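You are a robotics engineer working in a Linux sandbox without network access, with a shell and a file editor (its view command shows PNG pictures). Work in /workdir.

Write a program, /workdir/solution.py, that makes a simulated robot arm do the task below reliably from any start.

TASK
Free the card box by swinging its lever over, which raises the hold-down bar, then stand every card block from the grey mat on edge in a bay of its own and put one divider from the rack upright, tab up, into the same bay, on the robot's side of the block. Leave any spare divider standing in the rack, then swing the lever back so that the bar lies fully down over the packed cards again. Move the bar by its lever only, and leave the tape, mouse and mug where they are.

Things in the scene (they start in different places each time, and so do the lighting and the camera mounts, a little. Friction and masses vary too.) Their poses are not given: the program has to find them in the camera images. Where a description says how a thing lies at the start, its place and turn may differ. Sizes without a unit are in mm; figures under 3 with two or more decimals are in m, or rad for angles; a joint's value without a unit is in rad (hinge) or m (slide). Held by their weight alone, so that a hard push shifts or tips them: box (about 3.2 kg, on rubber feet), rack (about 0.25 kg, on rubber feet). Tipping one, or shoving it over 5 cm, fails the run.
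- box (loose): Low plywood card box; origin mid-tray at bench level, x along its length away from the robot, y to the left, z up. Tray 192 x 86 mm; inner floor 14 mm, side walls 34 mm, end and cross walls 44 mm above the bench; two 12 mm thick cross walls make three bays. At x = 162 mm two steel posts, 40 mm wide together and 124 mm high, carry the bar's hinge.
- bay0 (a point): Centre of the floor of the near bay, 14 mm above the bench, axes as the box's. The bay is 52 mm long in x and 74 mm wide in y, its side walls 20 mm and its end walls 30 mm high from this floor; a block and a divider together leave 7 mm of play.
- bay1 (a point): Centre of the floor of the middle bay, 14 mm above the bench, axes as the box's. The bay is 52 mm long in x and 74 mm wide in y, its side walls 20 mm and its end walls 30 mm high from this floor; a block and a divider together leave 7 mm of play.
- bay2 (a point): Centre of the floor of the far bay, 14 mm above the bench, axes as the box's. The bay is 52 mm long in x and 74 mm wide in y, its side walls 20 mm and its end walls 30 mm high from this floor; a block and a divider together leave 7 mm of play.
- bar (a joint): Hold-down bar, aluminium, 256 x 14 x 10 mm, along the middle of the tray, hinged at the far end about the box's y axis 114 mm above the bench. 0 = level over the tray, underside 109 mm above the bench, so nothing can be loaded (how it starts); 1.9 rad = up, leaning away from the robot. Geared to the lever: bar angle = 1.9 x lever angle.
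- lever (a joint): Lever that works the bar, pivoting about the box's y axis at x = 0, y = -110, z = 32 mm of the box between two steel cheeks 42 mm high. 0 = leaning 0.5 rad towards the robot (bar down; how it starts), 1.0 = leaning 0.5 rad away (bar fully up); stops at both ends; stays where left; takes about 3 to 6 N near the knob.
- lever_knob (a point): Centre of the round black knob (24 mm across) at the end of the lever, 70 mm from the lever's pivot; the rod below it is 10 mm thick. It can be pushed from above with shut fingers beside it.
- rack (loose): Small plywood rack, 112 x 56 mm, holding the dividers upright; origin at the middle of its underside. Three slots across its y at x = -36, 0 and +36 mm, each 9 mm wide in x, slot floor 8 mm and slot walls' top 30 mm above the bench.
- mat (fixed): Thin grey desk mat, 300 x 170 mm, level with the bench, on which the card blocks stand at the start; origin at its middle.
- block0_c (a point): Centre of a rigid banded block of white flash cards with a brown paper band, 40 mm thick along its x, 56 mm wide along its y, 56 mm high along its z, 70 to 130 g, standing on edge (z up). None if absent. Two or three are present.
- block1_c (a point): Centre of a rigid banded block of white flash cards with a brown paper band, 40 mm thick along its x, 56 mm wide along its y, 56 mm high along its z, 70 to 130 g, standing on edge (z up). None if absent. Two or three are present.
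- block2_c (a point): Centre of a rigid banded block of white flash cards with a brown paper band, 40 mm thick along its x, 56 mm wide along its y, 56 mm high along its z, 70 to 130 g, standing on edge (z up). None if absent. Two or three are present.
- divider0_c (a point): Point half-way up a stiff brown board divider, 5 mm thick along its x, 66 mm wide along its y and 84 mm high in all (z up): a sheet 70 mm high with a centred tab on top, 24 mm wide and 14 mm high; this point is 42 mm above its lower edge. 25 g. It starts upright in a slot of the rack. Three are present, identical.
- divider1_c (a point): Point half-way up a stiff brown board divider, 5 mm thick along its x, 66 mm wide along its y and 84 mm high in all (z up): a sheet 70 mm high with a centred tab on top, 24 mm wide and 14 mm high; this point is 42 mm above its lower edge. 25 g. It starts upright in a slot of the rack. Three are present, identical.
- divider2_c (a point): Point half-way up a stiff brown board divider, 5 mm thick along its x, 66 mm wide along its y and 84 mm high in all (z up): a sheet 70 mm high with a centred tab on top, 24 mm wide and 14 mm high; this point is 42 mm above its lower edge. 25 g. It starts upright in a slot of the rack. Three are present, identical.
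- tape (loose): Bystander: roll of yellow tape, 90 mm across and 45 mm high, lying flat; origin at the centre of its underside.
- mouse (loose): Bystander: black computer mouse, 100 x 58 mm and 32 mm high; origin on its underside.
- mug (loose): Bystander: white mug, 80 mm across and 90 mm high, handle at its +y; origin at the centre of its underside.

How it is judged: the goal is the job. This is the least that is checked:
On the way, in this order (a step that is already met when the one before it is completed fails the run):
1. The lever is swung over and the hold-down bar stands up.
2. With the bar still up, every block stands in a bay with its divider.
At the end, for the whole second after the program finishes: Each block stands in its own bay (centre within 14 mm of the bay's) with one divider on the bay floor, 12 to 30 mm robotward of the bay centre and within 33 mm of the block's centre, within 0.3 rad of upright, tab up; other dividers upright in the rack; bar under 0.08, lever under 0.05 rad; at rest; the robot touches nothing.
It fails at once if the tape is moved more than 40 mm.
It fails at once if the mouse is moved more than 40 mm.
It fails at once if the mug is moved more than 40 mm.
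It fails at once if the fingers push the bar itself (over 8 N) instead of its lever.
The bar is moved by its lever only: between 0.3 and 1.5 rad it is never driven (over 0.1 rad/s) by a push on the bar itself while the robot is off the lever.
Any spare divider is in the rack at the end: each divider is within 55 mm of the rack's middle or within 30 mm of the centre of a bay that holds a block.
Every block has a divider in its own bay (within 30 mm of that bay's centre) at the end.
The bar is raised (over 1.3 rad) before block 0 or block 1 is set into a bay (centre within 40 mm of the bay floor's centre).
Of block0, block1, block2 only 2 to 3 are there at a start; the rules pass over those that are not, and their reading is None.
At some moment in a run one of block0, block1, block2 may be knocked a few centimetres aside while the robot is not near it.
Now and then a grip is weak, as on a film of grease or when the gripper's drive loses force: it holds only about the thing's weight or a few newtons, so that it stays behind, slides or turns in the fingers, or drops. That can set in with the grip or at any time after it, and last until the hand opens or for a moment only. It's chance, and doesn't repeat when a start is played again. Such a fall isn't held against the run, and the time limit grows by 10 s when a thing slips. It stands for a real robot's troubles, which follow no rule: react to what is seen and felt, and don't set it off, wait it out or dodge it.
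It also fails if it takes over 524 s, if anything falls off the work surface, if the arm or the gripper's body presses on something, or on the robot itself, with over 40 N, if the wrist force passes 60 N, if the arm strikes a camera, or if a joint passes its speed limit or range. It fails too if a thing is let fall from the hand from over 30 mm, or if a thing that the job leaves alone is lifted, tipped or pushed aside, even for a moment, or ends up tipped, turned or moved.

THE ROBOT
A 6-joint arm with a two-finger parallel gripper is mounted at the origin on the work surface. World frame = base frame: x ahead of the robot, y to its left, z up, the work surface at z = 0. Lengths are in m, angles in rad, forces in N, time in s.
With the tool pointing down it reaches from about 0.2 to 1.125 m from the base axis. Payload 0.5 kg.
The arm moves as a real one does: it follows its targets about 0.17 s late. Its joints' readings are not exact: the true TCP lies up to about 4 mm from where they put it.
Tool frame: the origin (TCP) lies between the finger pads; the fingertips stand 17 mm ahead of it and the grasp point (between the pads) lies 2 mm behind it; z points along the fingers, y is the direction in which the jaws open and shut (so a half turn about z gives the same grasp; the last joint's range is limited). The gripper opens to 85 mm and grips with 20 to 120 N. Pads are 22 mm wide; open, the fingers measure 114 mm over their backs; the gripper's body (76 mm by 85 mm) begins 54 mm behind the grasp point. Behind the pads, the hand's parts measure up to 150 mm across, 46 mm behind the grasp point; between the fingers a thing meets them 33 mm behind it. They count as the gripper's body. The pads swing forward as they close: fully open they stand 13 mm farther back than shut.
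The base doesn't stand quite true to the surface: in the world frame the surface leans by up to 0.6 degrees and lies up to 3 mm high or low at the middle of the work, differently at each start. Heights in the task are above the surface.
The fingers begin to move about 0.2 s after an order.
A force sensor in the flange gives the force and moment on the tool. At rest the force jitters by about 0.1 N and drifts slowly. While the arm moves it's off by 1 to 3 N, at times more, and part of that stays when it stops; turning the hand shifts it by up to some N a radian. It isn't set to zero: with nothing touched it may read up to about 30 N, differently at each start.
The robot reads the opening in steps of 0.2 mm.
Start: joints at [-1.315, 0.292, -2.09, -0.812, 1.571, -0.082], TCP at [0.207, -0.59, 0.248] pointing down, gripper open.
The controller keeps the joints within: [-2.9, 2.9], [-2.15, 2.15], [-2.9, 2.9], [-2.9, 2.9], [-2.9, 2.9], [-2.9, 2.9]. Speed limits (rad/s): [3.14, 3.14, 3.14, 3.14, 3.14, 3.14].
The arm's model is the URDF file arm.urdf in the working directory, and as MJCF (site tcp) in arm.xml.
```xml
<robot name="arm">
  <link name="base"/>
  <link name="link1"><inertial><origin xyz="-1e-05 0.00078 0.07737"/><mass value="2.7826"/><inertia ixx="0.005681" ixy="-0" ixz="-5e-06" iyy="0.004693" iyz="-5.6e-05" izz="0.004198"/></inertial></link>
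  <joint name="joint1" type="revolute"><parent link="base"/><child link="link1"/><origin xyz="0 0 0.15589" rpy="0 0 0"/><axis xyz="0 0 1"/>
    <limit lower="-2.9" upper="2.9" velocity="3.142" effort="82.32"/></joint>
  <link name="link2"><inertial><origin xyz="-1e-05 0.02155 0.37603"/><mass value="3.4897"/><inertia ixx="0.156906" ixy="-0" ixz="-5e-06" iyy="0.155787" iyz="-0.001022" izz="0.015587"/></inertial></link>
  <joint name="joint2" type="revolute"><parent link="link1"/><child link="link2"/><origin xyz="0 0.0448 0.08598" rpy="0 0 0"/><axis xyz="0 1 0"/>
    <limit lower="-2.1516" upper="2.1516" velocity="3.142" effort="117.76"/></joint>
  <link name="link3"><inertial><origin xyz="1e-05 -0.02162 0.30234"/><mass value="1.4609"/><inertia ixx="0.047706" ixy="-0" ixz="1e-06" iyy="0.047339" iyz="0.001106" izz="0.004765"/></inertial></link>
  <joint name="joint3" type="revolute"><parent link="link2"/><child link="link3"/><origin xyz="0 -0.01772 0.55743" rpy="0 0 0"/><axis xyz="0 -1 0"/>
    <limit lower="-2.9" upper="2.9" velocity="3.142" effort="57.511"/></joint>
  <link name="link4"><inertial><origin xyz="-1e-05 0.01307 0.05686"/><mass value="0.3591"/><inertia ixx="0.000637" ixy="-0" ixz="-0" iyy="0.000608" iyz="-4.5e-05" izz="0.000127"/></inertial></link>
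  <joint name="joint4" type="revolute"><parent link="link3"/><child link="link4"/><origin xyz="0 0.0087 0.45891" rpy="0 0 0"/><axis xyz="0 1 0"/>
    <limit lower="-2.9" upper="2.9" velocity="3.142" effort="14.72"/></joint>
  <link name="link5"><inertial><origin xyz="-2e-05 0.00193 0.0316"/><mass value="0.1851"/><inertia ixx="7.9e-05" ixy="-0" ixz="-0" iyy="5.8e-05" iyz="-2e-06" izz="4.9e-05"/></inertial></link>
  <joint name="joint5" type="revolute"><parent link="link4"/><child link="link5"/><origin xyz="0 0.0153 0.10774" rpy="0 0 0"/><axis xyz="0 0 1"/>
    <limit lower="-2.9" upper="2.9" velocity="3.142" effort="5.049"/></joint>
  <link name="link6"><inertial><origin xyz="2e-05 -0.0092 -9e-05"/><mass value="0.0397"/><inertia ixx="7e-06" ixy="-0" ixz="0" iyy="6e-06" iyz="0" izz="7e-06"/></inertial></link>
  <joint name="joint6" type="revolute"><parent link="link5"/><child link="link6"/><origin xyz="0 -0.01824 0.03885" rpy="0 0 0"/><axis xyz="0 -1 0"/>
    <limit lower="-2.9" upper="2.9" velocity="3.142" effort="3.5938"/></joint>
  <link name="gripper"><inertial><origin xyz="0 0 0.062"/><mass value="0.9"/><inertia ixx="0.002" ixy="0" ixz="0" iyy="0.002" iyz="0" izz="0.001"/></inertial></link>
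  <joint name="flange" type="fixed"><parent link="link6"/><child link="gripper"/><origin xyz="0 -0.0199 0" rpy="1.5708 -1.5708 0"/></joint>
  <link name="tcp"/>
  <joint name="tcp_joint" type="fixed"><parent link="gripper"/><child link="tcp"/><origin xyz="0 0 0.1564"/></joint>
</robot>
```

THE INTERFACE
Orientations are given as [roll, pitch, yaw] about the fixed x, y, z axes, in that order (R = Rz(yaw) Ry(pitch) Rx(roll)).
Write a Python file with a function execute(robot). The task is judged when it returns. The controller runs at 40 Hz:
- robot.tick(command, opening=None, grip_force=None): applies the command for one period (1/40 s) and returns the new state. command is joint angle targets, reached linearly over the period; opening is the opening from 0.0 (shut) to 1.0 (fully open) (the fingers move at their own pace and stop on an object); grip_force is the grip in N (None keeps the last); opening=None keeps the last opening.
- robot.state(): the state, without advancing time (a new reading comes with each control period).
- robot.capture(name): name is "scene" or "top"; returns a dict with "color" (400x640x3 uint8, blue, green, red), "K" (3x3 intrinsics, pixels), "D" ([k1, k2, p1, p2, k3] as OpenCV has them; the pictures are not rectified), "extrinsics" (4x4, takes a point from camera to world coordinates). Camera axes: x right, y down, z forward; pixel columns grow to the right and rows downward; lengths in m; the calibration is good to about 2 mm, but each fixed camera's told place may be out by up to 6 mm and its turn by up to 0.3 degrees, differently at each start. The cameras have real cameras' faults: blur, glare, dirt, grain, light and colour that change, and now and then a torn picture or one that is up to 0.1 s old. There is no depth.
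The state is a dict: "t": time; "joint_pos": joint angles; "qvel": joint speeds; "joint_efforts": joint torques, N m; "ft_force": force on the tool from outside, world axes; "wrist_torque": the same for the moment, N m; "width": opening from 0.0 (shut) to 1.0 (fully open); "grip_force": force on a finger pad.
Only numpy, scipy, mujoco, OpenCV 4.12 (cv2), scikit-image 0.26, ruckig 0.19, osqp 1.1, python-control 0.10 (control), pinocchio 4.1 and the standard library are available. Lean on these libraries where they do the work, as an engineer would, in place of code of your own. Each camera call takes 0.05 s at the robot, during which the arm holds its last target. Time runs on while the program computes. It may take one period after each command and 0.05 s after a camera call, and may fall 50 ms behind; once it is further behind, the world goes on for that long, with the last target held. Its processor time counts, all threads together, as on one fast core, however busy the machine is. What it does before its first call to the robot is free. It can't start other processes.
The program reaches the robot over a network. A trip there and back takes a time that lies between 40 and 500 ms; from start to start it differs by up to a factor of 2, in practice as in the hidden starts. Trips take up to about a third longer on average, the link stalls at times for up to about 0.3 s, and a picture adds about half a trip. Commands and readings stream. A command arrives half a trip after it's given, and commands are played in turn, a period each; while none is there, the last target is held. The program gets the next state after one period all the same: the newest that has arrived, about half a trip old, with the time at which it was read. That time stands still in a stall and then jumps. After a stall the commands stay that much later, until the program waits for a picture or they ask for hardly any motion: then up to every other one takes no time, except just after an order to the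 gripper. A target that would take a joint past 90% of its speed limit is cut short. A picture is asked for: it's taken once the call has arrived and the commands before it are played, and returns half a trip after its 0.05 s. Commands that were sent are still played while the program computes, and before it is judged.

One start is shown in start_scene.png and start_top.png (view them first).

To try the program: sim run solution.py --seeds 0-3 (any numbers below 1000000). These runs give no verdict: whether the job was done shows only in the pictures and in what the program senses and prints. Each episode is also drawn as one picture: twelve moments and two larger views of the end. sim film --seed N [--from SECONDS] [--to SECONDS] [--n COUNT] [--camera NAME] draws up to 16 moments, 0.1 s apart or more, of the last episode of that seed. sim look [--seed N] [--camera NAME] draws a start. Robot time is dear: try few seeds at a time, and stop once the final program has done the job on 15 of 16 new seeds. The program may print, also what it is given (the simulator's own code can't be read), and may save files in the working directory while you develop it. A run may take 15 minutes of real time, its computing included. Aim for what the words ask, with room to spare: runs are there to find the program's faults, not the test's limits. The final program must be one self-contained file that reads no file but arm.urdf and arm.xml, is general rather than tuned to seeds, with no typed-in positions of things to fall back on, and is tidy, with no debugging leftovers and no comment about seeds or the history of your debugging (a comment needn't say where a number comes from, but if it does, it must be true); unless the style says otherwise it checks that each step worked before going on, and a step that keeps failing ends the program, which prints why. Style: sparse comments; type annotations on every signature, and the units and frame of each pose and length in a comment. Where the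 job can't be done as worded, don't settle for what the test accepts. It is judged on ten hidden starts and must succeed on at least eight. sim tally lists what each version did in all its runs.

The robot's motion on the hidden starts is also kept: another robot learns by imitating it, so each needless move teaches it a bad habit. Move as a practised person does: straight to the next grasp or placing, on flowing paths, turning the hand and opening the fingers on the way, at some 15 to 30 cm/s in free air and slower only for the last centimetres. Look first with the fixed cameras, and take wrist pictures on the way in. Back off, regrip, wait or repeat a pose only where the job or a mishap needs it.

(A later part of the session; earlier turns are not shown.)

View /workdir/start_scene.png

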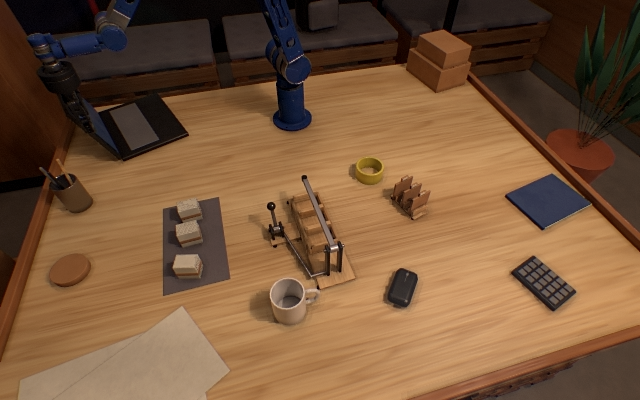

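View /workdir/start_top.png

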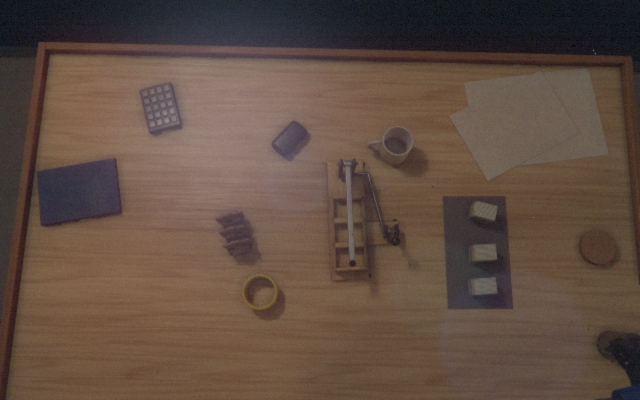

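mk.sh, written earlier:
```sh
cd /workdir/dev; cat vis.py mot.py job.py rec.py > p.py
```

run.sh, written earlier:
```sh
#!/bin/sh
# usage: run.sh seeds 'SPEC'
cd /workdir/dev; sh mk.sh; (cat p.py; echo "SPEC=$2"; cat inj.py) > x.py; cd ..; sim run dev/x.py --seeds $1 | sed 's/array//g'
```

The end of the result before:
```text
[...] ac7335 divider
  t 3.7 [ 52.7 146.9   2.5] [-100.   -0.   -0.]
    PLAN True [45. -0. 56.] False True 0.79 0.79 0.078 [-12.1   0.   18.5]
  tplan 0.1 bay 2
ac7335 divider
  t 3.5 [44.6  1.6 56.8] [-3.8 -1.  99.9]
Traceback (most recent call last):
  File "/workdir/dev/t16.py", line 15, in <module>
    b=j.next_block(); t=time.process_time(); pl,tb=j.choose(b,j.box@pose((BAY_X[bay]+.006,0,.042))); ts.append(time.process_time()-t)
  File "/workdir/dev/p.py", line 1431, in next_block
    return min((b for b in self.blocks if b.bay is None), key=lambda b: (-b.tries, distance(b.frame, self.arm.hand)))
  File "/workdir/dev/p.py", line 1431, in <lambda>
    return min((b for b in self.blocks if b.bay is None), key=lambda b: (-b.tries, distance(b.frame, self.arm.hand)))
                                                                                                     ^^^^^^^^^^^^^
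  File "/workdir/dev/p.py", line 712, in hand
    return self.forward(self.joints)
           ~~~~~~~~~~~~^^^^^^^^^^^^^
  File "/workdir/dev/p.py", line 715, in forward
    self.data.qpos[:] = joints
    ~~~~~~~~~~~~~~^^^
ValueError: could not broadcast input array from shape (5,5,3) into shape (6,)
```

```bash
cd /workdir/dev; python - <<'E'
s=open('t16.py').read().replace("a.follow(","fol(a,").replace("for i in range(16):","""def fol(a,hs):
    a.follow(hs); return a.data.qpos.copy()
for i in range(16):""")
open('t16.py','w').write(s)
E
OMP_NUM_THREADS=1 python t16.py | grep -v survey;  sh run.sh 9 "{'299822':[('divider','drop',220)]}"; sh run.sh 14 "{'12835f':[('divider','drop',100)]}"
```

```text
0 [80.1 81.6 87.  44.8 46.9 45.8] [  0.    0.  -39.9]
1 [67.7 68.2 68.  37.9 39.2 38.3] [  0.    0.  -39.9]
2 [74.4 74.8 74.8 42.4 43.3 42.3] [  0.    0.  -39.9]
3 [87.  86.  86.9 50.4 49.5 50.4] [  0.    0.  -39.9]
4 [85.6 84.3 84.7 50.2 49.5 48.8] [  0.    0.  -39.9]
5 [73.8 69.6 37.4 37.2] [  0.    0.  -39.9]
6 [78.  83.4 47.4 39. ] [  0.    0.  -39.9]
7 [ 94.7 100.2  98.7  96.7  84.9  80.3] [ -0.   -0.  -39.9]
8 [85.1 86.4 47.9 48.7] [  0.    0.  -39.9]
9 [ 92.8 106.1  55.6  65.7] [  0.    0.  -39.9]
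10 [86.1 87.  49.6 50.5] [  0.    0.  -39.9]
11 [85.2 87.5 85.7 47.8 49.9 48.1] [  0.    0.  -39.9]
12 [81.3 80.2 82.2 47.5 49.4 51.1] [  0.    0.  -39.9]
13 [81.1 89.2 50.2 50.6] [  0.    0.  -39.9]
14 [79.9 80.6 47.8 47.5] [  0.    0.  -39.9]
15 [80.  88.1 50.6 48.6] [  0.    0.  -39.9]
seed 9: ran (52.88 s, 4.38 s of it while the program computed)
  peaks (forces smoothed over 0.04 s; joint_speed as a share of its limit): {'wrist_N': 10.23, 'joint_speed': 0.59}
  printed:
    3.0 survey [0.54, 0.53, 0.94, 1.06, 0.43] [1.0, 0.99, 0.25, 0.21]
    7.9 hand 0.92 [3.9 3.7 1.9]
    13.9 lever 0.995 20.5 0.48
    13.9 track 0.61 22 0.4
    13.9 track 0.6 10 2.6
    16.0 grip block 39.2 23
    20.0   held block 16.6 23 [0.  0.9 1.9] -0.007
    20.0   held block 19.0 25 [0.  1.1 1.3] -0.031
    23.8   lower [-2.  -0.3 -0.4] [ 0.7 -0.7  2.5]
    27.4 track 0.65 24 0.5
    29.5 grip block 39.2 25
    33.4   held block 15.7 25 [-0.   0.5  1.6] -0.004
    33.4   held block 17.5 25 [-0.   0.4  1.5] -0.019
    35.7   lower [-1.6  0.   0.3] [ 0.7 -0.5  2.5]
    41.5 grip divider 4.2 26
    43.0 INJECT drop
    45.4 LOST [-145.2 -188.5  103.4] [ 25.9  89.1 193.4]
    51.1 find divider [25.1, 0.0, 16.9, 0.0, 23.3, 0.0, 15.5, 14.2, 23.5, 0.0, 15.5, 15.2, 23.5, 0.0, 15.5, 15.2, 23.5, 15.2, 15.4, 0.0, 0.9] 0.6 56 [-19.4  86.3   4.7] [99. -6. 12.]
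    Stopped: the fingers have no room to take the divider where it lies
    id 299822
    forces 10s:8 17s:8 30s:12
    WEAKLOG at 43.9 after order 0.58 grip [0. 0. 0. 0.] for 4.73 gap 0.0
seed 9 drawn, picture: /workdir/pics/film_42_9.png
1 run
seed 14: ran (79.33 s, 9.05 s of it while the program computed)
  peaks (forces smoothed over 0.04 s; joint_speed as a share of its limit): {'wrist_N': 29.22, 'joint_speed': 0.57}
  printed:
    3.3 survey [0.36, 0.66, 0.72, 1.03, 0.25] [1.0, 0.91, 0.12, 0.1]
    8.3 hand 0.84 [-1.3  5.4 -0.5]
    14.2 lever 0.995 14.5 0.33
    14.2 track 0.97 14 0.4
    14.2 track 0.74 17 0.3
    16.3 grip block 39.2 23
    20.1   held block 11.7 23 [ 0.  -0.1  1.1] 0.0
    20.1   held block 13.5 25 [0.  0.1 1. ] -0.008
    23.9   lower [-3.2 -0.7  1.1] [ 0.  -0.8  2.5]
    27.2 track 0.84 24 0.3
    29.4 grip block 39.2 21
    32.8   held block 12.3 24 [0.  0.5 0.6] 0.001
    32.8   held block 15.0 25 [0.  0.8 0.6] -0.005
    35.3   lower [-2.9 -1.   1.7] [0.2 0.  2.5]
    40.9 grip divider 4.2 25
    41.8 INJECT drop
    43.0 LOST [-44.  -69.8 102.4] [ 64.  205.1 192.3]
    48.9 find divider [0.3, 0.2, 4.3, 0.1, 4.0, 1.5, 4.9, 0.6, 7.3, 8.0, 6.3, 7.5, 7.7, 6.1, 7.4, 8.0, 8.0, 7.9, 7.7, 6.6, 2.9] 0.34 56 [ 91.3 149.3   2.5] [-100.    0.   -0.]
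    51.6 PLAN False [115.2 155.5   2.5] False True 0.0 0.0 0.078 [-6.8  0.  18. ]
    58.9   bench [-0.3 -0.  -4.7] 3.9
    62.0 grip divider 68.9 20
    68.3   lower [-3.7 -1.8  6.8] [ 0.   0.2 -1.6]
    75.0 find divider [6.4, 3.6, 3.2, 3.1, 5.6, 4.0, 5.6, 7.0, 5.6, 4.0, 5.3, 7.0, 5.6, 3.9, 5.2, 7.0, 5.7, 3.9, 5.5, 7.0, 16.3] 0.24 56 [112.  154.4   2.5] [-100.   -0.    0.]
    75.1 PLAN False [115.2 155.5  42. ] False True 0.79 0.79 0.078 [-12.1  -0.   18.5]
    Stopped: the hand cannot be brought to [0.6 0.3 0.1] m
    id 12835f
    forces 16s:8 30s:9 59s:26 61s:24 63s:19 64s:20 68s:14
    WEAKLOG at 42.6 after order 0.58 grip [0. 0. 0. 0.] for 8.98 gap 0.0
seed 14 drawn, picture: /workdir/pics/film_43_14.png
1 run
```

```bash
cd /workdir/dev; export OMP_NUM_THREADS=1; python t18.py 299822 12835f; python - <<'E'
import pickle,numpy as np
np.set_printoptions(precision=2,suppress=True)
T,C,D=pickle.load(open('data/r_12835f.pkl','rb'))
for x in T[-40::4]: print(x[0])
E
```

View /tmp/m.png

```text
[ 0.41  0.31 -2.26 -0.65  1.3   2.24]
[ 0.41  0.36 -2.2  -0.59  1.28  2.31]
[ 0.42  0.41 -2.13 -0.52  1.28  2.38]
[ 0.42  0.46 -2.06 -0.45  1.27  2.46]
[ 0.42  0.51 -1.98 -0.38  1.27  2.53]
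[ 0.42  0.56 -1.91 -0.31  1.27  2.6 ]
[ 0.42  0.61 -1.83 -0.24  1.27  2.67]
[ 0.42  0.66 -1.75 -0.16  1.28  2.75]
[ 0.42  0.71 -1.67 -0.09  1.29  2.81]
[ 0.42  0.75 -1.62 -0.06  1.29  2.85]
```

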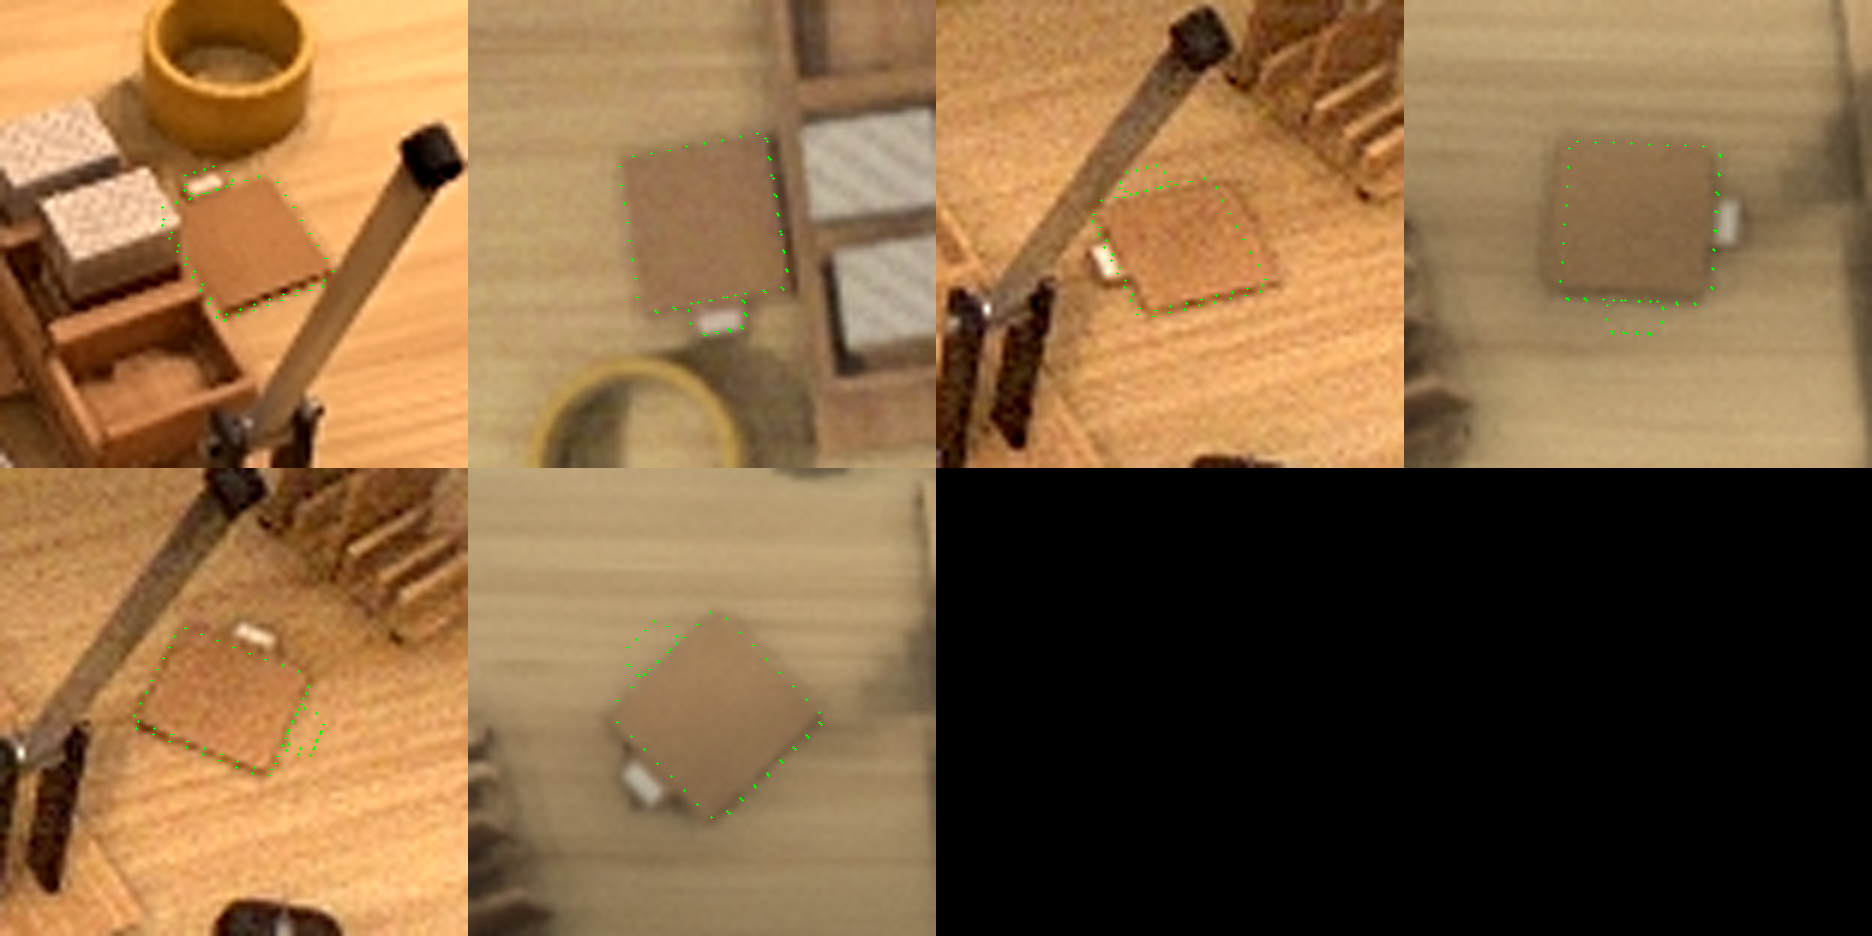

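```bash
cd /workdir/dev; cat > e.py <<'E'
from ed import F
j=F('job.py')
j.between("        right = []\n","    def relocate",'''        right, label = [], []
        tab = apply(seen.frame, [[0, y * MM, 35 * MM] for y in (-4, 0, 4)])
        for view, card in zip(views, self.card_grey):
            pixels = surface(view, thing.solid, seen.frame, blockers)
            right.append((greyness(view, pixels) > 0.35 * card) == thing.is_block)
            if view.change is not None and len(pixels):
                right[-1] &= np.linalg.norm(view.sample(pixels, view.change), axis=1) > 0.1
            if not thing.is_block and abs(seen.frame[2, 0]) > 0.7:  # a divider's white label shows where its tab is
                label += list(greyness(view, view.project(tab[~hidden(tab, view.eye, blockers)])) > 0.3 * card)
        share = np.concatenate(right).sum() / max(10, sum(map(len, right)))
        evidence = max(seen.score, 0.0) * math.sqrt(max(seen.quality, 0.0))
        return evidence * share ** 2 * (0.5 + np.mean(label or 0.5)) * self.fits_in(thing, seen.frame)

''')
j.sub("expected = 2.5","expected = 2.2")
j.sub("                    or (distance(level, frame) < 3 * MM and angle(level, frame) < 0.1)):","                    or (distance(level, frame) < 4 * MM and angle(level, frame) < 0.15)):")
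j.between("        hand, level = self.arm.hand","                tips = apply",'''        hand, level = self.arm.hand, thing.on_bench
        sides = enumerate(BLOCK_SIDES if thing.is_block else DIVIDER_SIDES)
        for (side, (jaws, width, spots, plays)), lean, roll in itertools.product(
                sides, range(-8, 8), range(4 if thing.is_block else 1)):
            standing = thing.frame @ pose(roll=roll * np.pi / 2)
            turn = jaws @ pose(roll=lean * np.pi / 8)
            if tilt(standing @ turn) > MAX_TILT:
                continue
            fingers = corners(hand_parts(width)[4:])
            for (rank, spot), swap in itertools.product(enumerate(spots), (np.eye(4), HALF_TURN)):
                pick = shifted(shifted(standing, 0, *spot) @ turn @ swap, z=8 - pad_setback(width) / MM)
''')
j.sub("0.4 * (not across) + 2.0","0.4 * side + 2.0").sub("width + play * MM, across, on_bench, cost","width + play * MM, side == 0, on_bench, cost")
j.sub("TRIES = 6\n",'''TRIES = 6

# Ways to grip, best first: the jaws' turn in the thing's frame, its width in m, places (y, z) and the jaws' play in mm.
BLOCK_SIDES = [(pose(), 40 * MM, [(0, 18), (0, 8), (0, 0)], (18, 10)),
               (pose(yaw=np.pi / 2), 56 * MM, [(0, 18), (0, 8), (0, 0)], (12, 7))]
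DIVIDER_SIDES = [(pose(), 5 * MM, [(0, 32)], (23, 12)),
                 (pose(yaw=np.pi / 2), 66 * MM, [(0, 18), (0, 0), (0, -25)], (12, 7)),
                 (pose(pitch=np.pi / 2), 70 * MM, [(-27, -7), (27, -7)], (12, 8))]
''')
j.save()
F('mot.py').sub('''                if joints is None:
                    return None
                anchors''','''                if joints is None or abs(joints[5]) > max(2.6, abs(self.joints[5])):
                    return None
                anchors''').save()
E
python e.py; sh mk.sh; export OMP_NUM_THREADS=1; python t19.py db 299822 12835f e1a287 ac7335; python t16.py | grep -v survey
```

View /tmp/m.png

```text
299822 divider
    find divider [34.6, 0.0, 7.6, 6.2, 35.0, 0.0, 7.7, 7.1, 35.2, 0.0, 7.8, 7.6, 35.2, 0.0, 7.7, 7.6, 35.3, 7.6, 7.7, 0.0, 0.9] 0.61 52 [-21.8  87.    2.5] [-100.   -0.    0.]
  t 5.6 [-21.8  87.    2.5] [-100.   -0.    0.]
    the fingers have no room to take the divider where it lies
  tplan 3.5 bay 1
12835f divider
    find divider [0.3, 0.2, 4.3, 0.1, 4.0, 1.5, 4.9, 0.6, 10.6, 3.9, 3.8, 3.3, 0.1, 0.2, 0.1, 0.9, 3.6, 4.0, 3.2, 10.0, 2.9] 0.33 60 [102.4 141.8   2.5] [-100.   -0.    0.]
  t 4.9 [102.4 141.8   2.5] [-100.   -0.    0.]
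    PLAN False [115.2 155.5  42. ] False True 0.79 0.79 0.078 [-12.1   0.   18.5]
  tplan 0.5 bay 1
12835f divider
    find divider [9.6, 1.8, 1.6, 1.5, 3.9, 1.4, 1.9, 1.7, 2.8, 2.0, 2.8, 10.5, 2.8, 2.0, 2.6, 10.5, 1.9, 1.8, 1.3, 2.2, 7.2] 0.34 57 [101.2 162.2   2.5] [-100.    0.   -0.]
  t 3.7 [101.2 162.2   2.5] [-100.    0.   -0.]
    PLAN False [115.2 155.5   2.5] False True 0.0 0.0 0.078 [-6.8 -0.  18. ]
  tplan 0.7 bay 1
e1a287 divider
    find divider [28.2, 15.6, 22.9, 17.1, 11.3, 5.6, 0.0, 5.1, 10.2, 8.2, 11.1, 9.0, 7.7, 5.6, 0.0, 6.1, 3.5, 3.7, 3.4, 2.8, 7.4] 0.69 49 [  37.4 -183.7   42. ] [  0.   0. 100.]
  t 5.1 [  37.4 -183.7   42. ] [  0.   0. 100.]
  tplan 0.1 bay 0
e1a287 divider
    find divider [32.5, 16.2, 25.0, 17.9, 32.5, 16.3, 24.8, 17.7, 11.0, 5.7, 0.0, 4.8, 9.8, 7.2, 0.0, 6.9, 8.4, 8.7, 0.0, 9.5, 2.5] 0.76 49 [  22.7 -186.1   42. ] [  0.   0. 100.]
  t 3.8 [  22.7 -186.1   42. ] [  0.   0. 100.]
  tplan 0.0 bay 0
ac7335 divider
    find divider [23.2, 9.5, 10.9, 5.8, 11.0, 5.8, 23.3, 9.5, 5.1, 10.9, 5.7, 23.1, 5.7, 23.3, 5.0, 9.1, 2.3, 0.7, 0.4, 1.0, 7.6] 0.42 56 [-55.8 267.1   2.5] [-100.    0.    0.]
  t 5.0 [-55.8 267.1   2.5] [-100.    0.    0.]
    PLAN True [45.  0. 56.] False True 0.79 0.79 0.078 [-12.1   0.   18.5]
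  tplan 0.1 bay 2
ac7335 divider
    find divider [8.4, 4.8, 0.0, 3.9, 0.0, 0.0, 0.0, 0.0, 8.8, 4.7, 0.0, 1.7, 8.6, 7.5, 4.3, 7.9, 7.9, 3.5, 0.0, 4.9, 9.0] 0.46 36 [45.8 -2.2 58.1] [ 9. -5. 99.]
  t 3.5 [45.8 -2.2 58.1] [ 9.4 -5.3 99.4]
ac7335 divider
    find divider [8.4, 2.4, 2.6, 2.9, 6.0, 7.5, 0.0, 4.9, 2.6, 2.8, 10.4, 2.5, 2.6, 2.9, 8.5, 2.5, 2.6, 2.9, 8.2, 2.5, 0.0] 0.34 62 [ 52.7 146.9   2.5] [-100.   -0.   -0.]
  t 3.6 [ 52.7 146.9   2.5] [-100.   -0.   -0.]
    PLAN True [45. -0. 56.] False True 0.79 0.79 0.078 [-12.1   0.   18.5]
  tplan 0.1 bay 2
ac7335 divider
    find divider [11.5, 9.3, 0.0, 11.3, 8.1, 4.8, 0.0, 3.9, 0.0, 0.0, 0.0, 0.0, 4.7, 4.4, 0.0, 7.0, 7.6, 8.8, 6.9, 0.0, 18.3] 0.46 32 [44.6  1.6 56.8] [ -4.  -1. 100.]
  t 3.5 [44.6  1.6 56.8] [-3.8 -1.  99.9]
0 [108.1  91.6  87.1  48.6  45.7  48.7] [  0.    0.  -39.9]
1 [65.8 96.6 95.5 48.8 57.7 43.5] [  0.    0.  -39.9]
2 [72.3 70.6 72.2 56.3 36.  35.4] [  0.    0.  -39.9]
3 [92.5 72.2 73.4 55.3 57.8 59.3] [  0.    0.  -39.9]
4 [67.2 78.2 89.7 53.1 54.9 54.6] [  0.    0.  -39.9]
5 [72.3 67.2 43.9 43.2] [  0.    0.  -39.9]
6 [84.2 77.9 53.1 52.6] [  0.    0.  -39.9]
7 [85.4 87.4 86.4 49.5 48.5 45.4] [ -0.   -0.  -39.9]
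8 [90.1 78.9 48.9 49.9] [  0.    0.  -39.9]
9 [71.6 70.4 40.8 40.3] [  0.    0.  -39.9]
10 [71.5 74.8 44.8 46.6] [  0.    0.  -39.9]
11 [ 86.1 108.8  86.5  60.4  45.4  45.9] [  0.    0.  -39.9]
12 [87.2 82.  84.3 49.8 51.8 52.9] [  0.    0.  -39.9]
13 [73.5 87.4 55.4 56.8] [  0.    0.  -39.9]
14 [68.3 71.3 39.7 41.5] [  0.    0.  -39.9]
15 [74.3 74.2 41.  38.3] [  0.    0.  -39.9]
```

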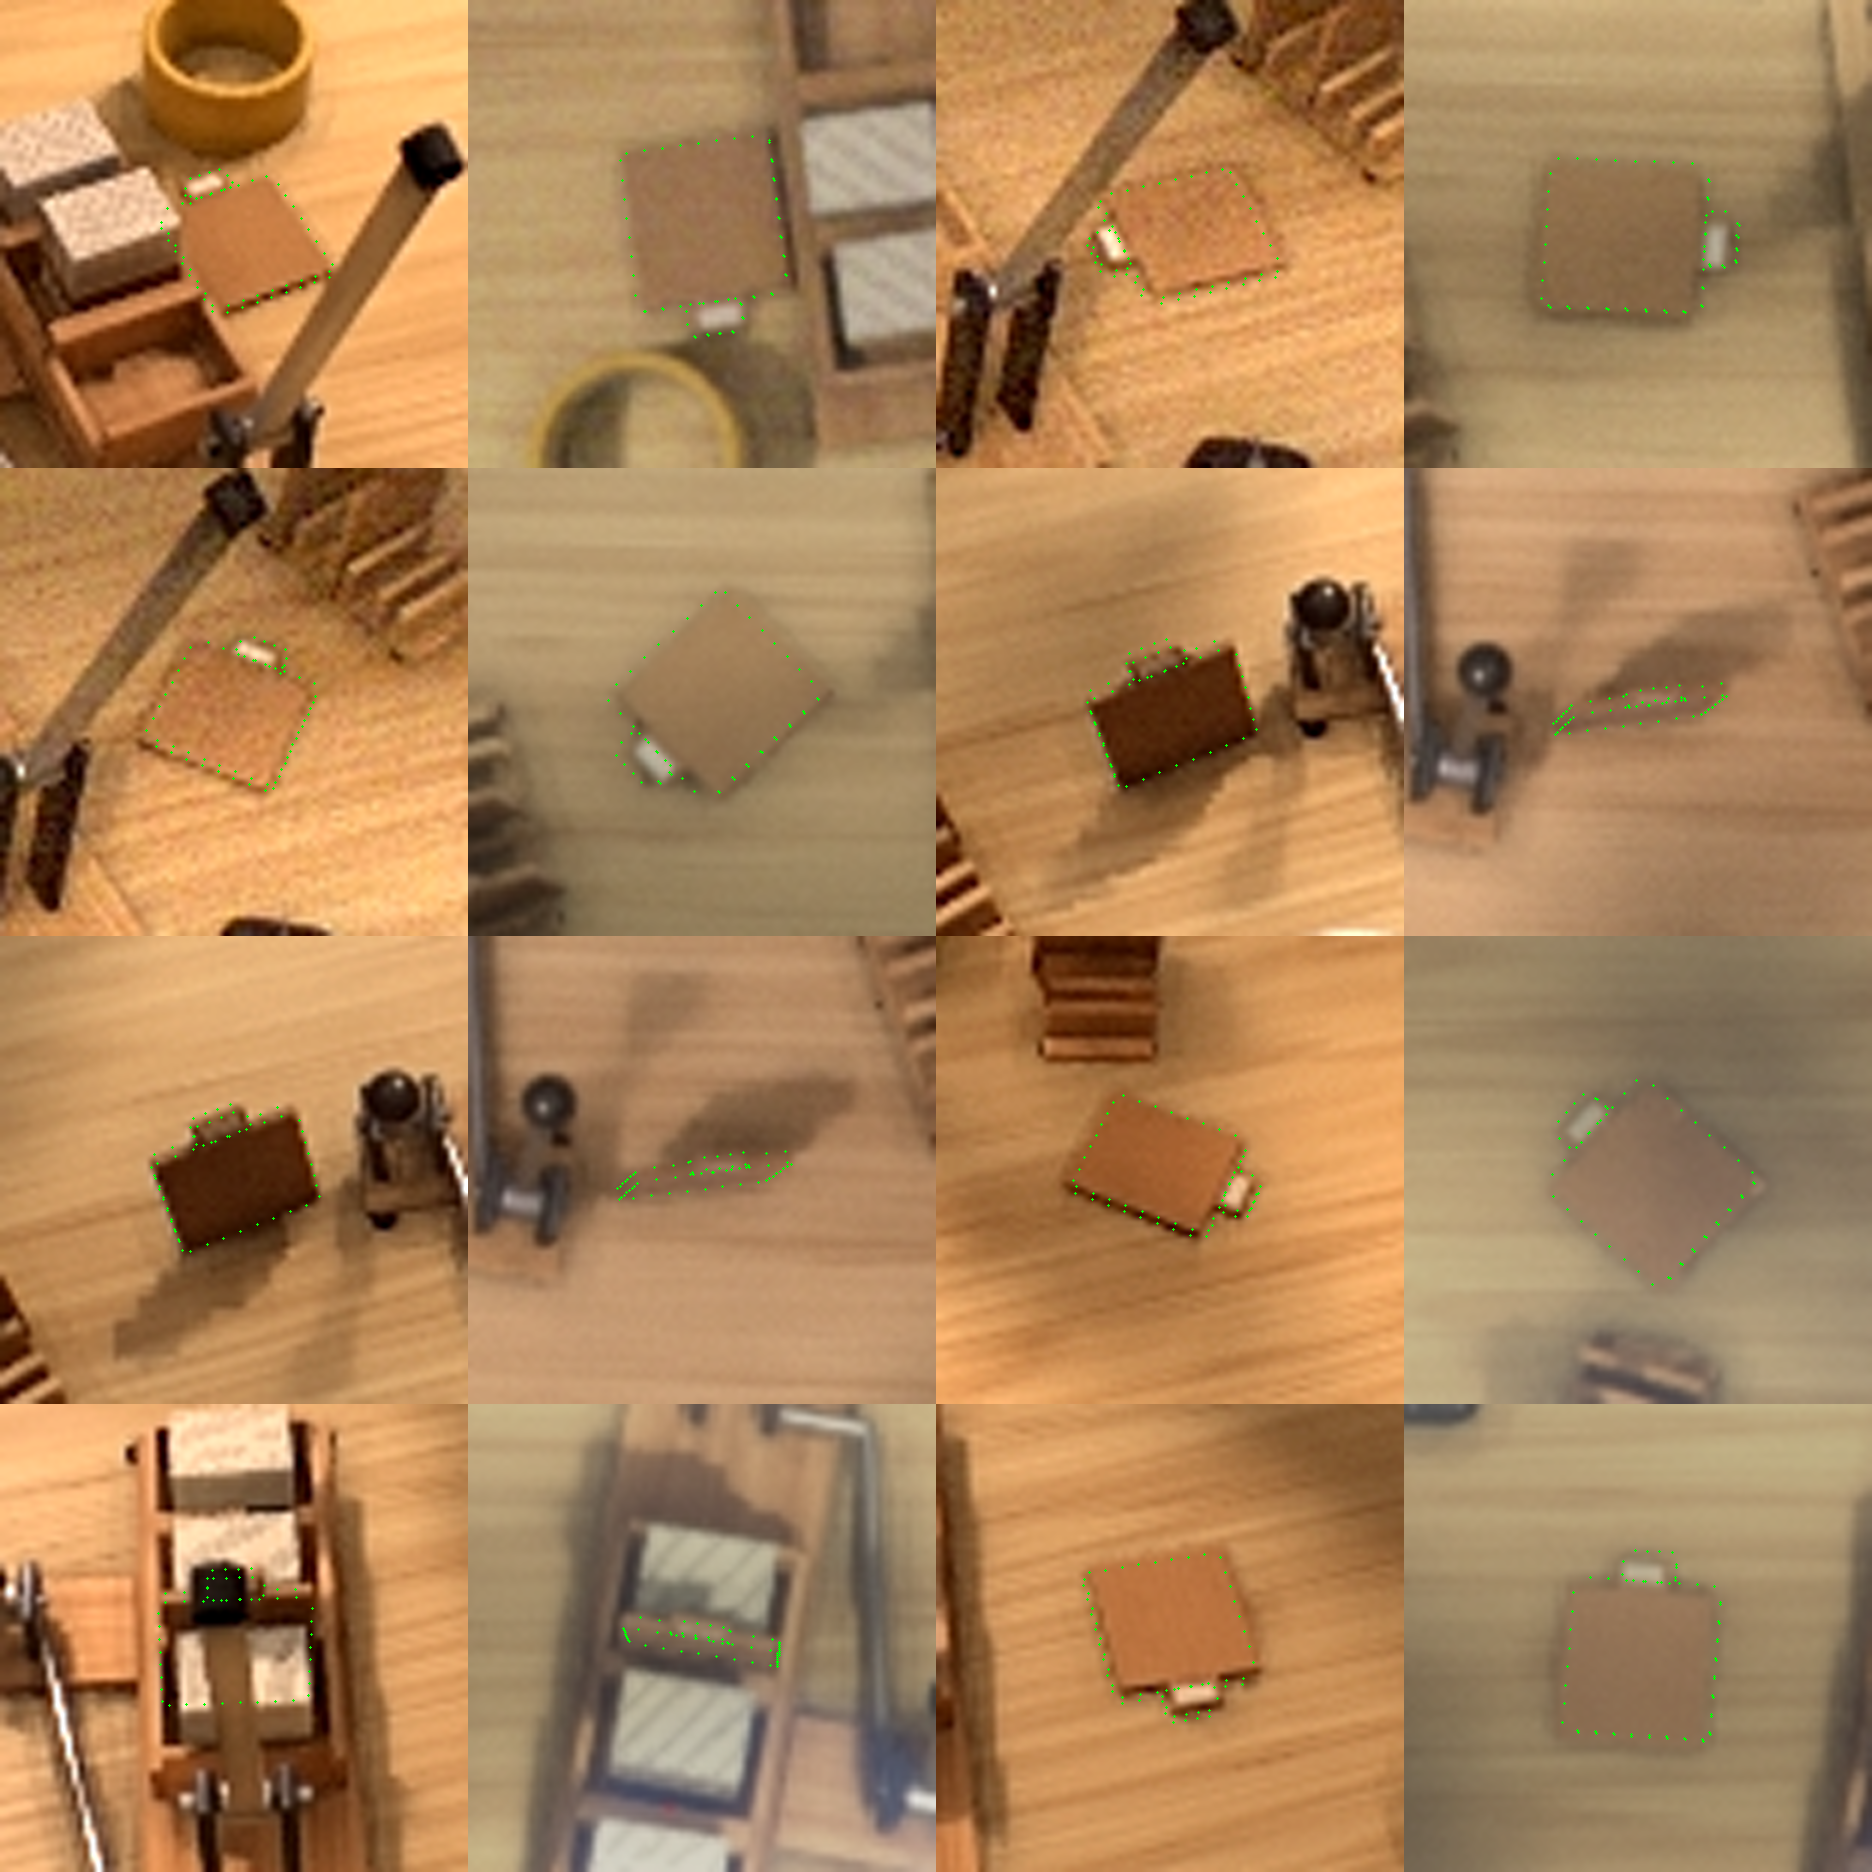

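```bash
cd /workdir/dev; cat > e.py <<'E'
from ed import F
j=F('job.py')
j.sub("TRIES = 6","TRIES = 8")
j.sub("-> tuple[Plan, bool]:\n        \"\"\"A plan, and","-> tuple[Plan | None, bool]:\n        \"\"\"A plan, and")
j.sub('''        if plan is None:
            raise Failure(f"the fingers have no room to take the {thing.name} where it lies")
        if not (to_bay''','''        if plan and not (to_bay''')
j.between("        if plan.on_bench:\n            arm.move([*ways","        else:\n            arm.move([*ways, Way(plan.pick, 0.06)])",'''        if plan.on_bench:
            swing = (pad_setback(plan.gap) - pad_setback(plan.width)) * plan.pick[2, 2]
            arm.move([Way(raised(self.touch_down(ways, plan.pick), swing + 0.7 * MM), 0.02)])
            arm.hold(1.0, arm.arrived)
''')
j.sub("    def grip(self",'''    def touch_down(self, ways: Sequence[Way], hand: Array) -> Array:
        """Feel for the surface that the fingertips should meet at this hand pose; returns the pose in which they do."""
        arm = self.arm
        arm.move([*ways, Way(raised(hand, 3 * MM), 0.05)])
        arm.hold(1.0, arm.arrived)
        felt = arm.feeler()
        arm.move([Way(raised(hand, -11 * MM), 0.003)], lambda: felt()[2] > 2.5)
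        log('  bench',(arm.log[-1].hand-hand)[:3,3]*1e3)  # DEV
        return raised(hand, (arm.log[-1].hand - hand)[2, 3])

    def drag(self, thing: Thing) -> Dropped:
        """With shut fingers, slide a divider that lies flat out into the open."""
        arm, others, options = self.arm, self.surroundings(thing), []
        sheet, fingers = apply(thing.frame, skin(thing.solid)), skin(hand_parts(0.0))
        middle = shifted(thing.frame, z=-7)[:3, 3] * [1, 1, 0] + [0, 0, 21 * MM]
        for yaw, way in itertools.product(np.arange(-1.2, 1.6, 0.8), np.arange(0, 2 * np.pi, np.pi / 8)):
            hand, steps = pose(middle, yaw), np.linspace(0, 70 * MM, 5)[:, None] * pose(yaw=way)[:3, 0]
            room = [clearance(sheet + step, others) for step in steps[1:]]
            if min(room) > 0 and all(clearance(apply(hand, fingers) + step, others) > 3 * MM for step in steps):
                options.append((room[-1], hand, pose(steps[-1])))
        if thing.is_block or not thing.on_bench or tilt(thing.frame) < 1 or not options:
            raise Failure(f"the fingers have no room to take the {thing.name} where it lies")
        _, hand, shift = max(options, key=lambda option: option[0])
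        hand = self.nearest(hand)
        pressing = raised(self.touch_down(self.route(raised(hand, 55 * MM), 0.0), hand), -0.5 * MM)
        felt = arm.feeler()
        arm.move([Way(pressing, 0.02, MM), Way(shift @ pressing, 0.03)], lambda: np.linalg.norm(felt()[:3]) > 30)
        log('DRAG',shift[:3,3]*1e3)  # DEV
        return Dropped(shift @ thing.frame)

    def grip(self''')
j.sub("            self.grip(thing, plan)\n","            if plan is None:\n                raise self.drag(thing)\n            self.grip(thing, plan)\n")
j.save()
E
python e.py; sh run.sh 9 "{'299822':[('divider','drop',220)]}"; sh run.sh 14 "{'12835f':[('divider','drop',100)]}"
```

```text
seed 9: stopped at 60.83 s: the force at the wrist passed 60 N (60.83 s, 7.28 s of it while the program computed)
  peaks (forces smoothed over 0.04 s; joint_speed as a share of its limit): {'wrist_N': 60.06, 'joint_speed': 0.58}
  printed:
    3.6 survey [0.54, 0.53, 0.94, 1.06, 0.43] [1.0, 0.99, 0.25, 0.21]
    8.6 hand 0.93 [3.4 3.7 1.5]
    14.4 lever 1.0 20.3 0.48
    14.4 track 0.62 22 0.3
    14.4 track 0.62 10 2.6
    16.6 grip block 39.2 23
    20.6   held block 17.3 25 [-0.   0.6  1.7] -0.008
    20.6   held block 19.4 25 [0.  1.  0.8] -0.03
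    24.4   lower [-1.8 -0.5  0.9] [ 0.3 -0.7  2.5]
    28.0 track 0.62 24 0.6
    30.1 grip block 39.2 24
    33.8   held block 17.7 25 [-0.  -0.  -0.7] -0.004
    33.8   held block 20.1 25 [-0.   0.1 -1.1] -0.015
    36.2   lower [-2.3  1.2  1.6] [ 0.2 -0.1  2.6]
    42.0 grip divider 4.2 26
    43.6 INJECT drop
    45.9 LOST [-160.3 -209.6  102.8] [ 15.   65.6 192.7]
    52.1 find divider [40.0, 5.1, 8.4, 0.0, 39.7, 5.0, 8.4, 0.0, 39.7, 5.1, 8.4, 0.0, 40.0, 4.9, 8.4, 0.0, 0.0, 8.4, 5.3, 39.5, 0.9] 0.66 52 [-28.1  85.7   2.5] [-100.   -0.    0.]
    59.7   bench [-0.2  0.1  0.8]
    id 299822
    forces 11s:9 36s:13 60s:24
    WEAKLOG at 30.6 after order 1.43 grip [7.6 7.1 7.2 7.1] for 0.46 gap 39.2
    WEAKLOG at 44.5 after order 0.65 grip [0. 0. 0. 0.] for 15.7 gap 0.0
seed 9 drawn, picture: /workdir/pics/film_44_9.png
1 run
seed 14: ran (156.24 s, 16.68 s of it while the program computed)
  peaks (forces smoothed over 0.04 s; joint_speed as a share of its limit): {'wrist_N': 35.51, 'joint_speed': 0.54}
  printed:
    3.6 survey [0.36, 0.66, 0.72, 1.03, 0.25] [1.0, 0.91, 0.12, 0.1]
    8.5 hand 0.82 [-1.4  5.4  0. ]
    14.4 lever 0.997 14.9 0.34
    14.4 track 0.98 14 0.6
    14.4 track 0.71 17 0.3
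    16.4 grip block 39.2 23
    20.2   held block 12.3 25 [ 0.  -0.5  1.2] 0.002
    20.2   held block 13.9 25 [ 0.  -0.4  0.9] -0.006
    23.9   lower [-3.3 -0.3  2.4] [-0.1  0.2  2.5]
    27.2 track 0.81 24 0.4
    29.4 grip block 39.2 21
    32.9   held block 12.5 24 [0.  0.5 1.5] 0.004
    32.9   held block 14.6 25 [-0.   0.3  1.4] 0.009
    35.4   lower [-3.1 -1.   1.4] [0.1 0.  2.1]
    40.9 grip divider 4.2 25
    41.9 INJECT drop
    43.1 LOST [-41.7 -65.9 102.5] [ 65.6 209.3 192.4]
    49.1 find divider [16.6, 4.2, 4.9, 4.7, 2.8, 2.7, 2.0, 2.5, 4.7, 4.7, 17.4, 4.2, 4.7, 15.1, 4.1, 4.9, 4.1, 4.7, 4.7, 14.9, 2.7] 0.38 60 [132.1 146.5   2.5] [-100.   -0.   -0.]
    52.6 PLAN False [115.2 155.5   2.5] False True 0.0 0.0 0.078 [-6.8 -0.  18. ]
    59.6   bench [-0.2  0.1 -4.4]
    62.0 grip divider 67.3 15
    67.3   lower [-3.3 -0.8  6.7] [ 0.   0.2 -0.2]
    74.8 find divider [15.6, 2.4, 4.4, 2.4, 12.0, 2.4, 4.5, 2.4, 16.0, 2.4, 4.4, 2.3, 12.1, 2.5, 4.3, 2.4, 15.5, 2.4, 4.3, 2.3, 35.8] 0.33 57 [122.  152.7   2.5] [-100.    0.    0.]
    75.4 PLAN False [115.2 155.5   2.5] False True 0.0 0.0 0.078 [-6.8 -0.  18. ]
    82.6   bench [-0.2  0.2 -4.4]
    85.0 grip divider 65.9 20
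    89.5   lower [-3.  -0.3  6.2] [ 0.   0.2 -0.2]
    96.4 find divider [16.9, 3.3, 4.4, 3.6, 16.9, 3.3, 4.4, 3.5, 16.9, 3.3, 4.4, 3.6, 14.8, 3.2, 4.4, 3.6, 17.0, 3.3, 4.4, 3.5, 31.5] 0.33 57 [117.1 158.4   2.5] [-100.    0.    0.]
    97.2 PLAN False [ 21.7 139.   42. ] False True 0.79 0.79 0.078 [-12.1  -0.  -24.5]
    104.8   bench [-0.3 -0.  -6. ]
    107.0 grip divider 67.1 16
    111.8   lower [-1.1 -2.2  9.7] [ 0.6 -0.1 12.2]
    118.7 find divider [14.7, 11.3, 6.4, 9.7, 14.7, 11.3, 5.7, 9.9, 14.7, 11.3, 6.3, 9.8, 14.7, 11.4, 5.7, 9.8, 14.8, 11.3, 6.4, 9.8, 28.0] 0.48 38 [ 21.8 147.   42. ] [  0.   0. 100.]
    122.6 grip divider 4.2 26
    126.1   held divider 16.1 21 [ 0.   1.  -3.4] 0.002
    126.1   held divider 17.2 21 [ 0.   1.3 -4.5] -0.003
    126.1   rack 0.21 [-3.  -2.9  0. ]
    126.1   block 0.58 20 -24.2 [-3.4  8.3 42. ]
    130.6 SLID
    134.0   lower [0.2 2.4 6.6] [0.9 0.3 4.2]
    138.1 grip divider 4.2 25
    141.9   held divider 8.8 21 [-0.   3.7  0.2] 0.005
    141.9   held divider 9.6 21 [-0.   4.5  0.3] -0.005
    141.9   rack 0.21 [-3.4 -4.4  0. ]
    141.9   block 0.55 15 -12.8 [-56.4   2.5  42. ]
    146.2   lower [-0.1  0.1  1.9] [0.  0.3 0.6]
    149.1 inspect block 0 1.12 6 [-57.1   2.   42. ]
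    149.1 inspect block 1 0.66 19 [ 6.7  7.7 42.2]
    149.1 inspect divider None 0.16 26 [ 17.  260.7  50.3]
    149.1 inspect divider 0 0.35 8 [-85.5   2.5  56.4]
    149.1 inspect divider 1 0.34 15 [-21.9   0.9  56.3]
    154.3 lever 0.005 18.7 0.37
    id 12835f
    forces 16s:8 30s:9 60s:21 62s:29 63s:16 67s:23 83s:23 85s:38 86s:21 90s:24 105s:16 106s:32 108s:16 109s:15 112s:19 114s:8 124s:8 134s:20 153s:9
    WEAKLOG at 42.7 after order 0.6 grip [0. 0. 0. 0.] for 9.92 gap 0.0
    WEAKLOG at 130.4 after order 8.9 grip [ 3.7  1.6 24.  24. ] for 0.15 gap 4.0
seed 14 drawn, picture: /workdir/pics/film_45_14.png
1 run
```

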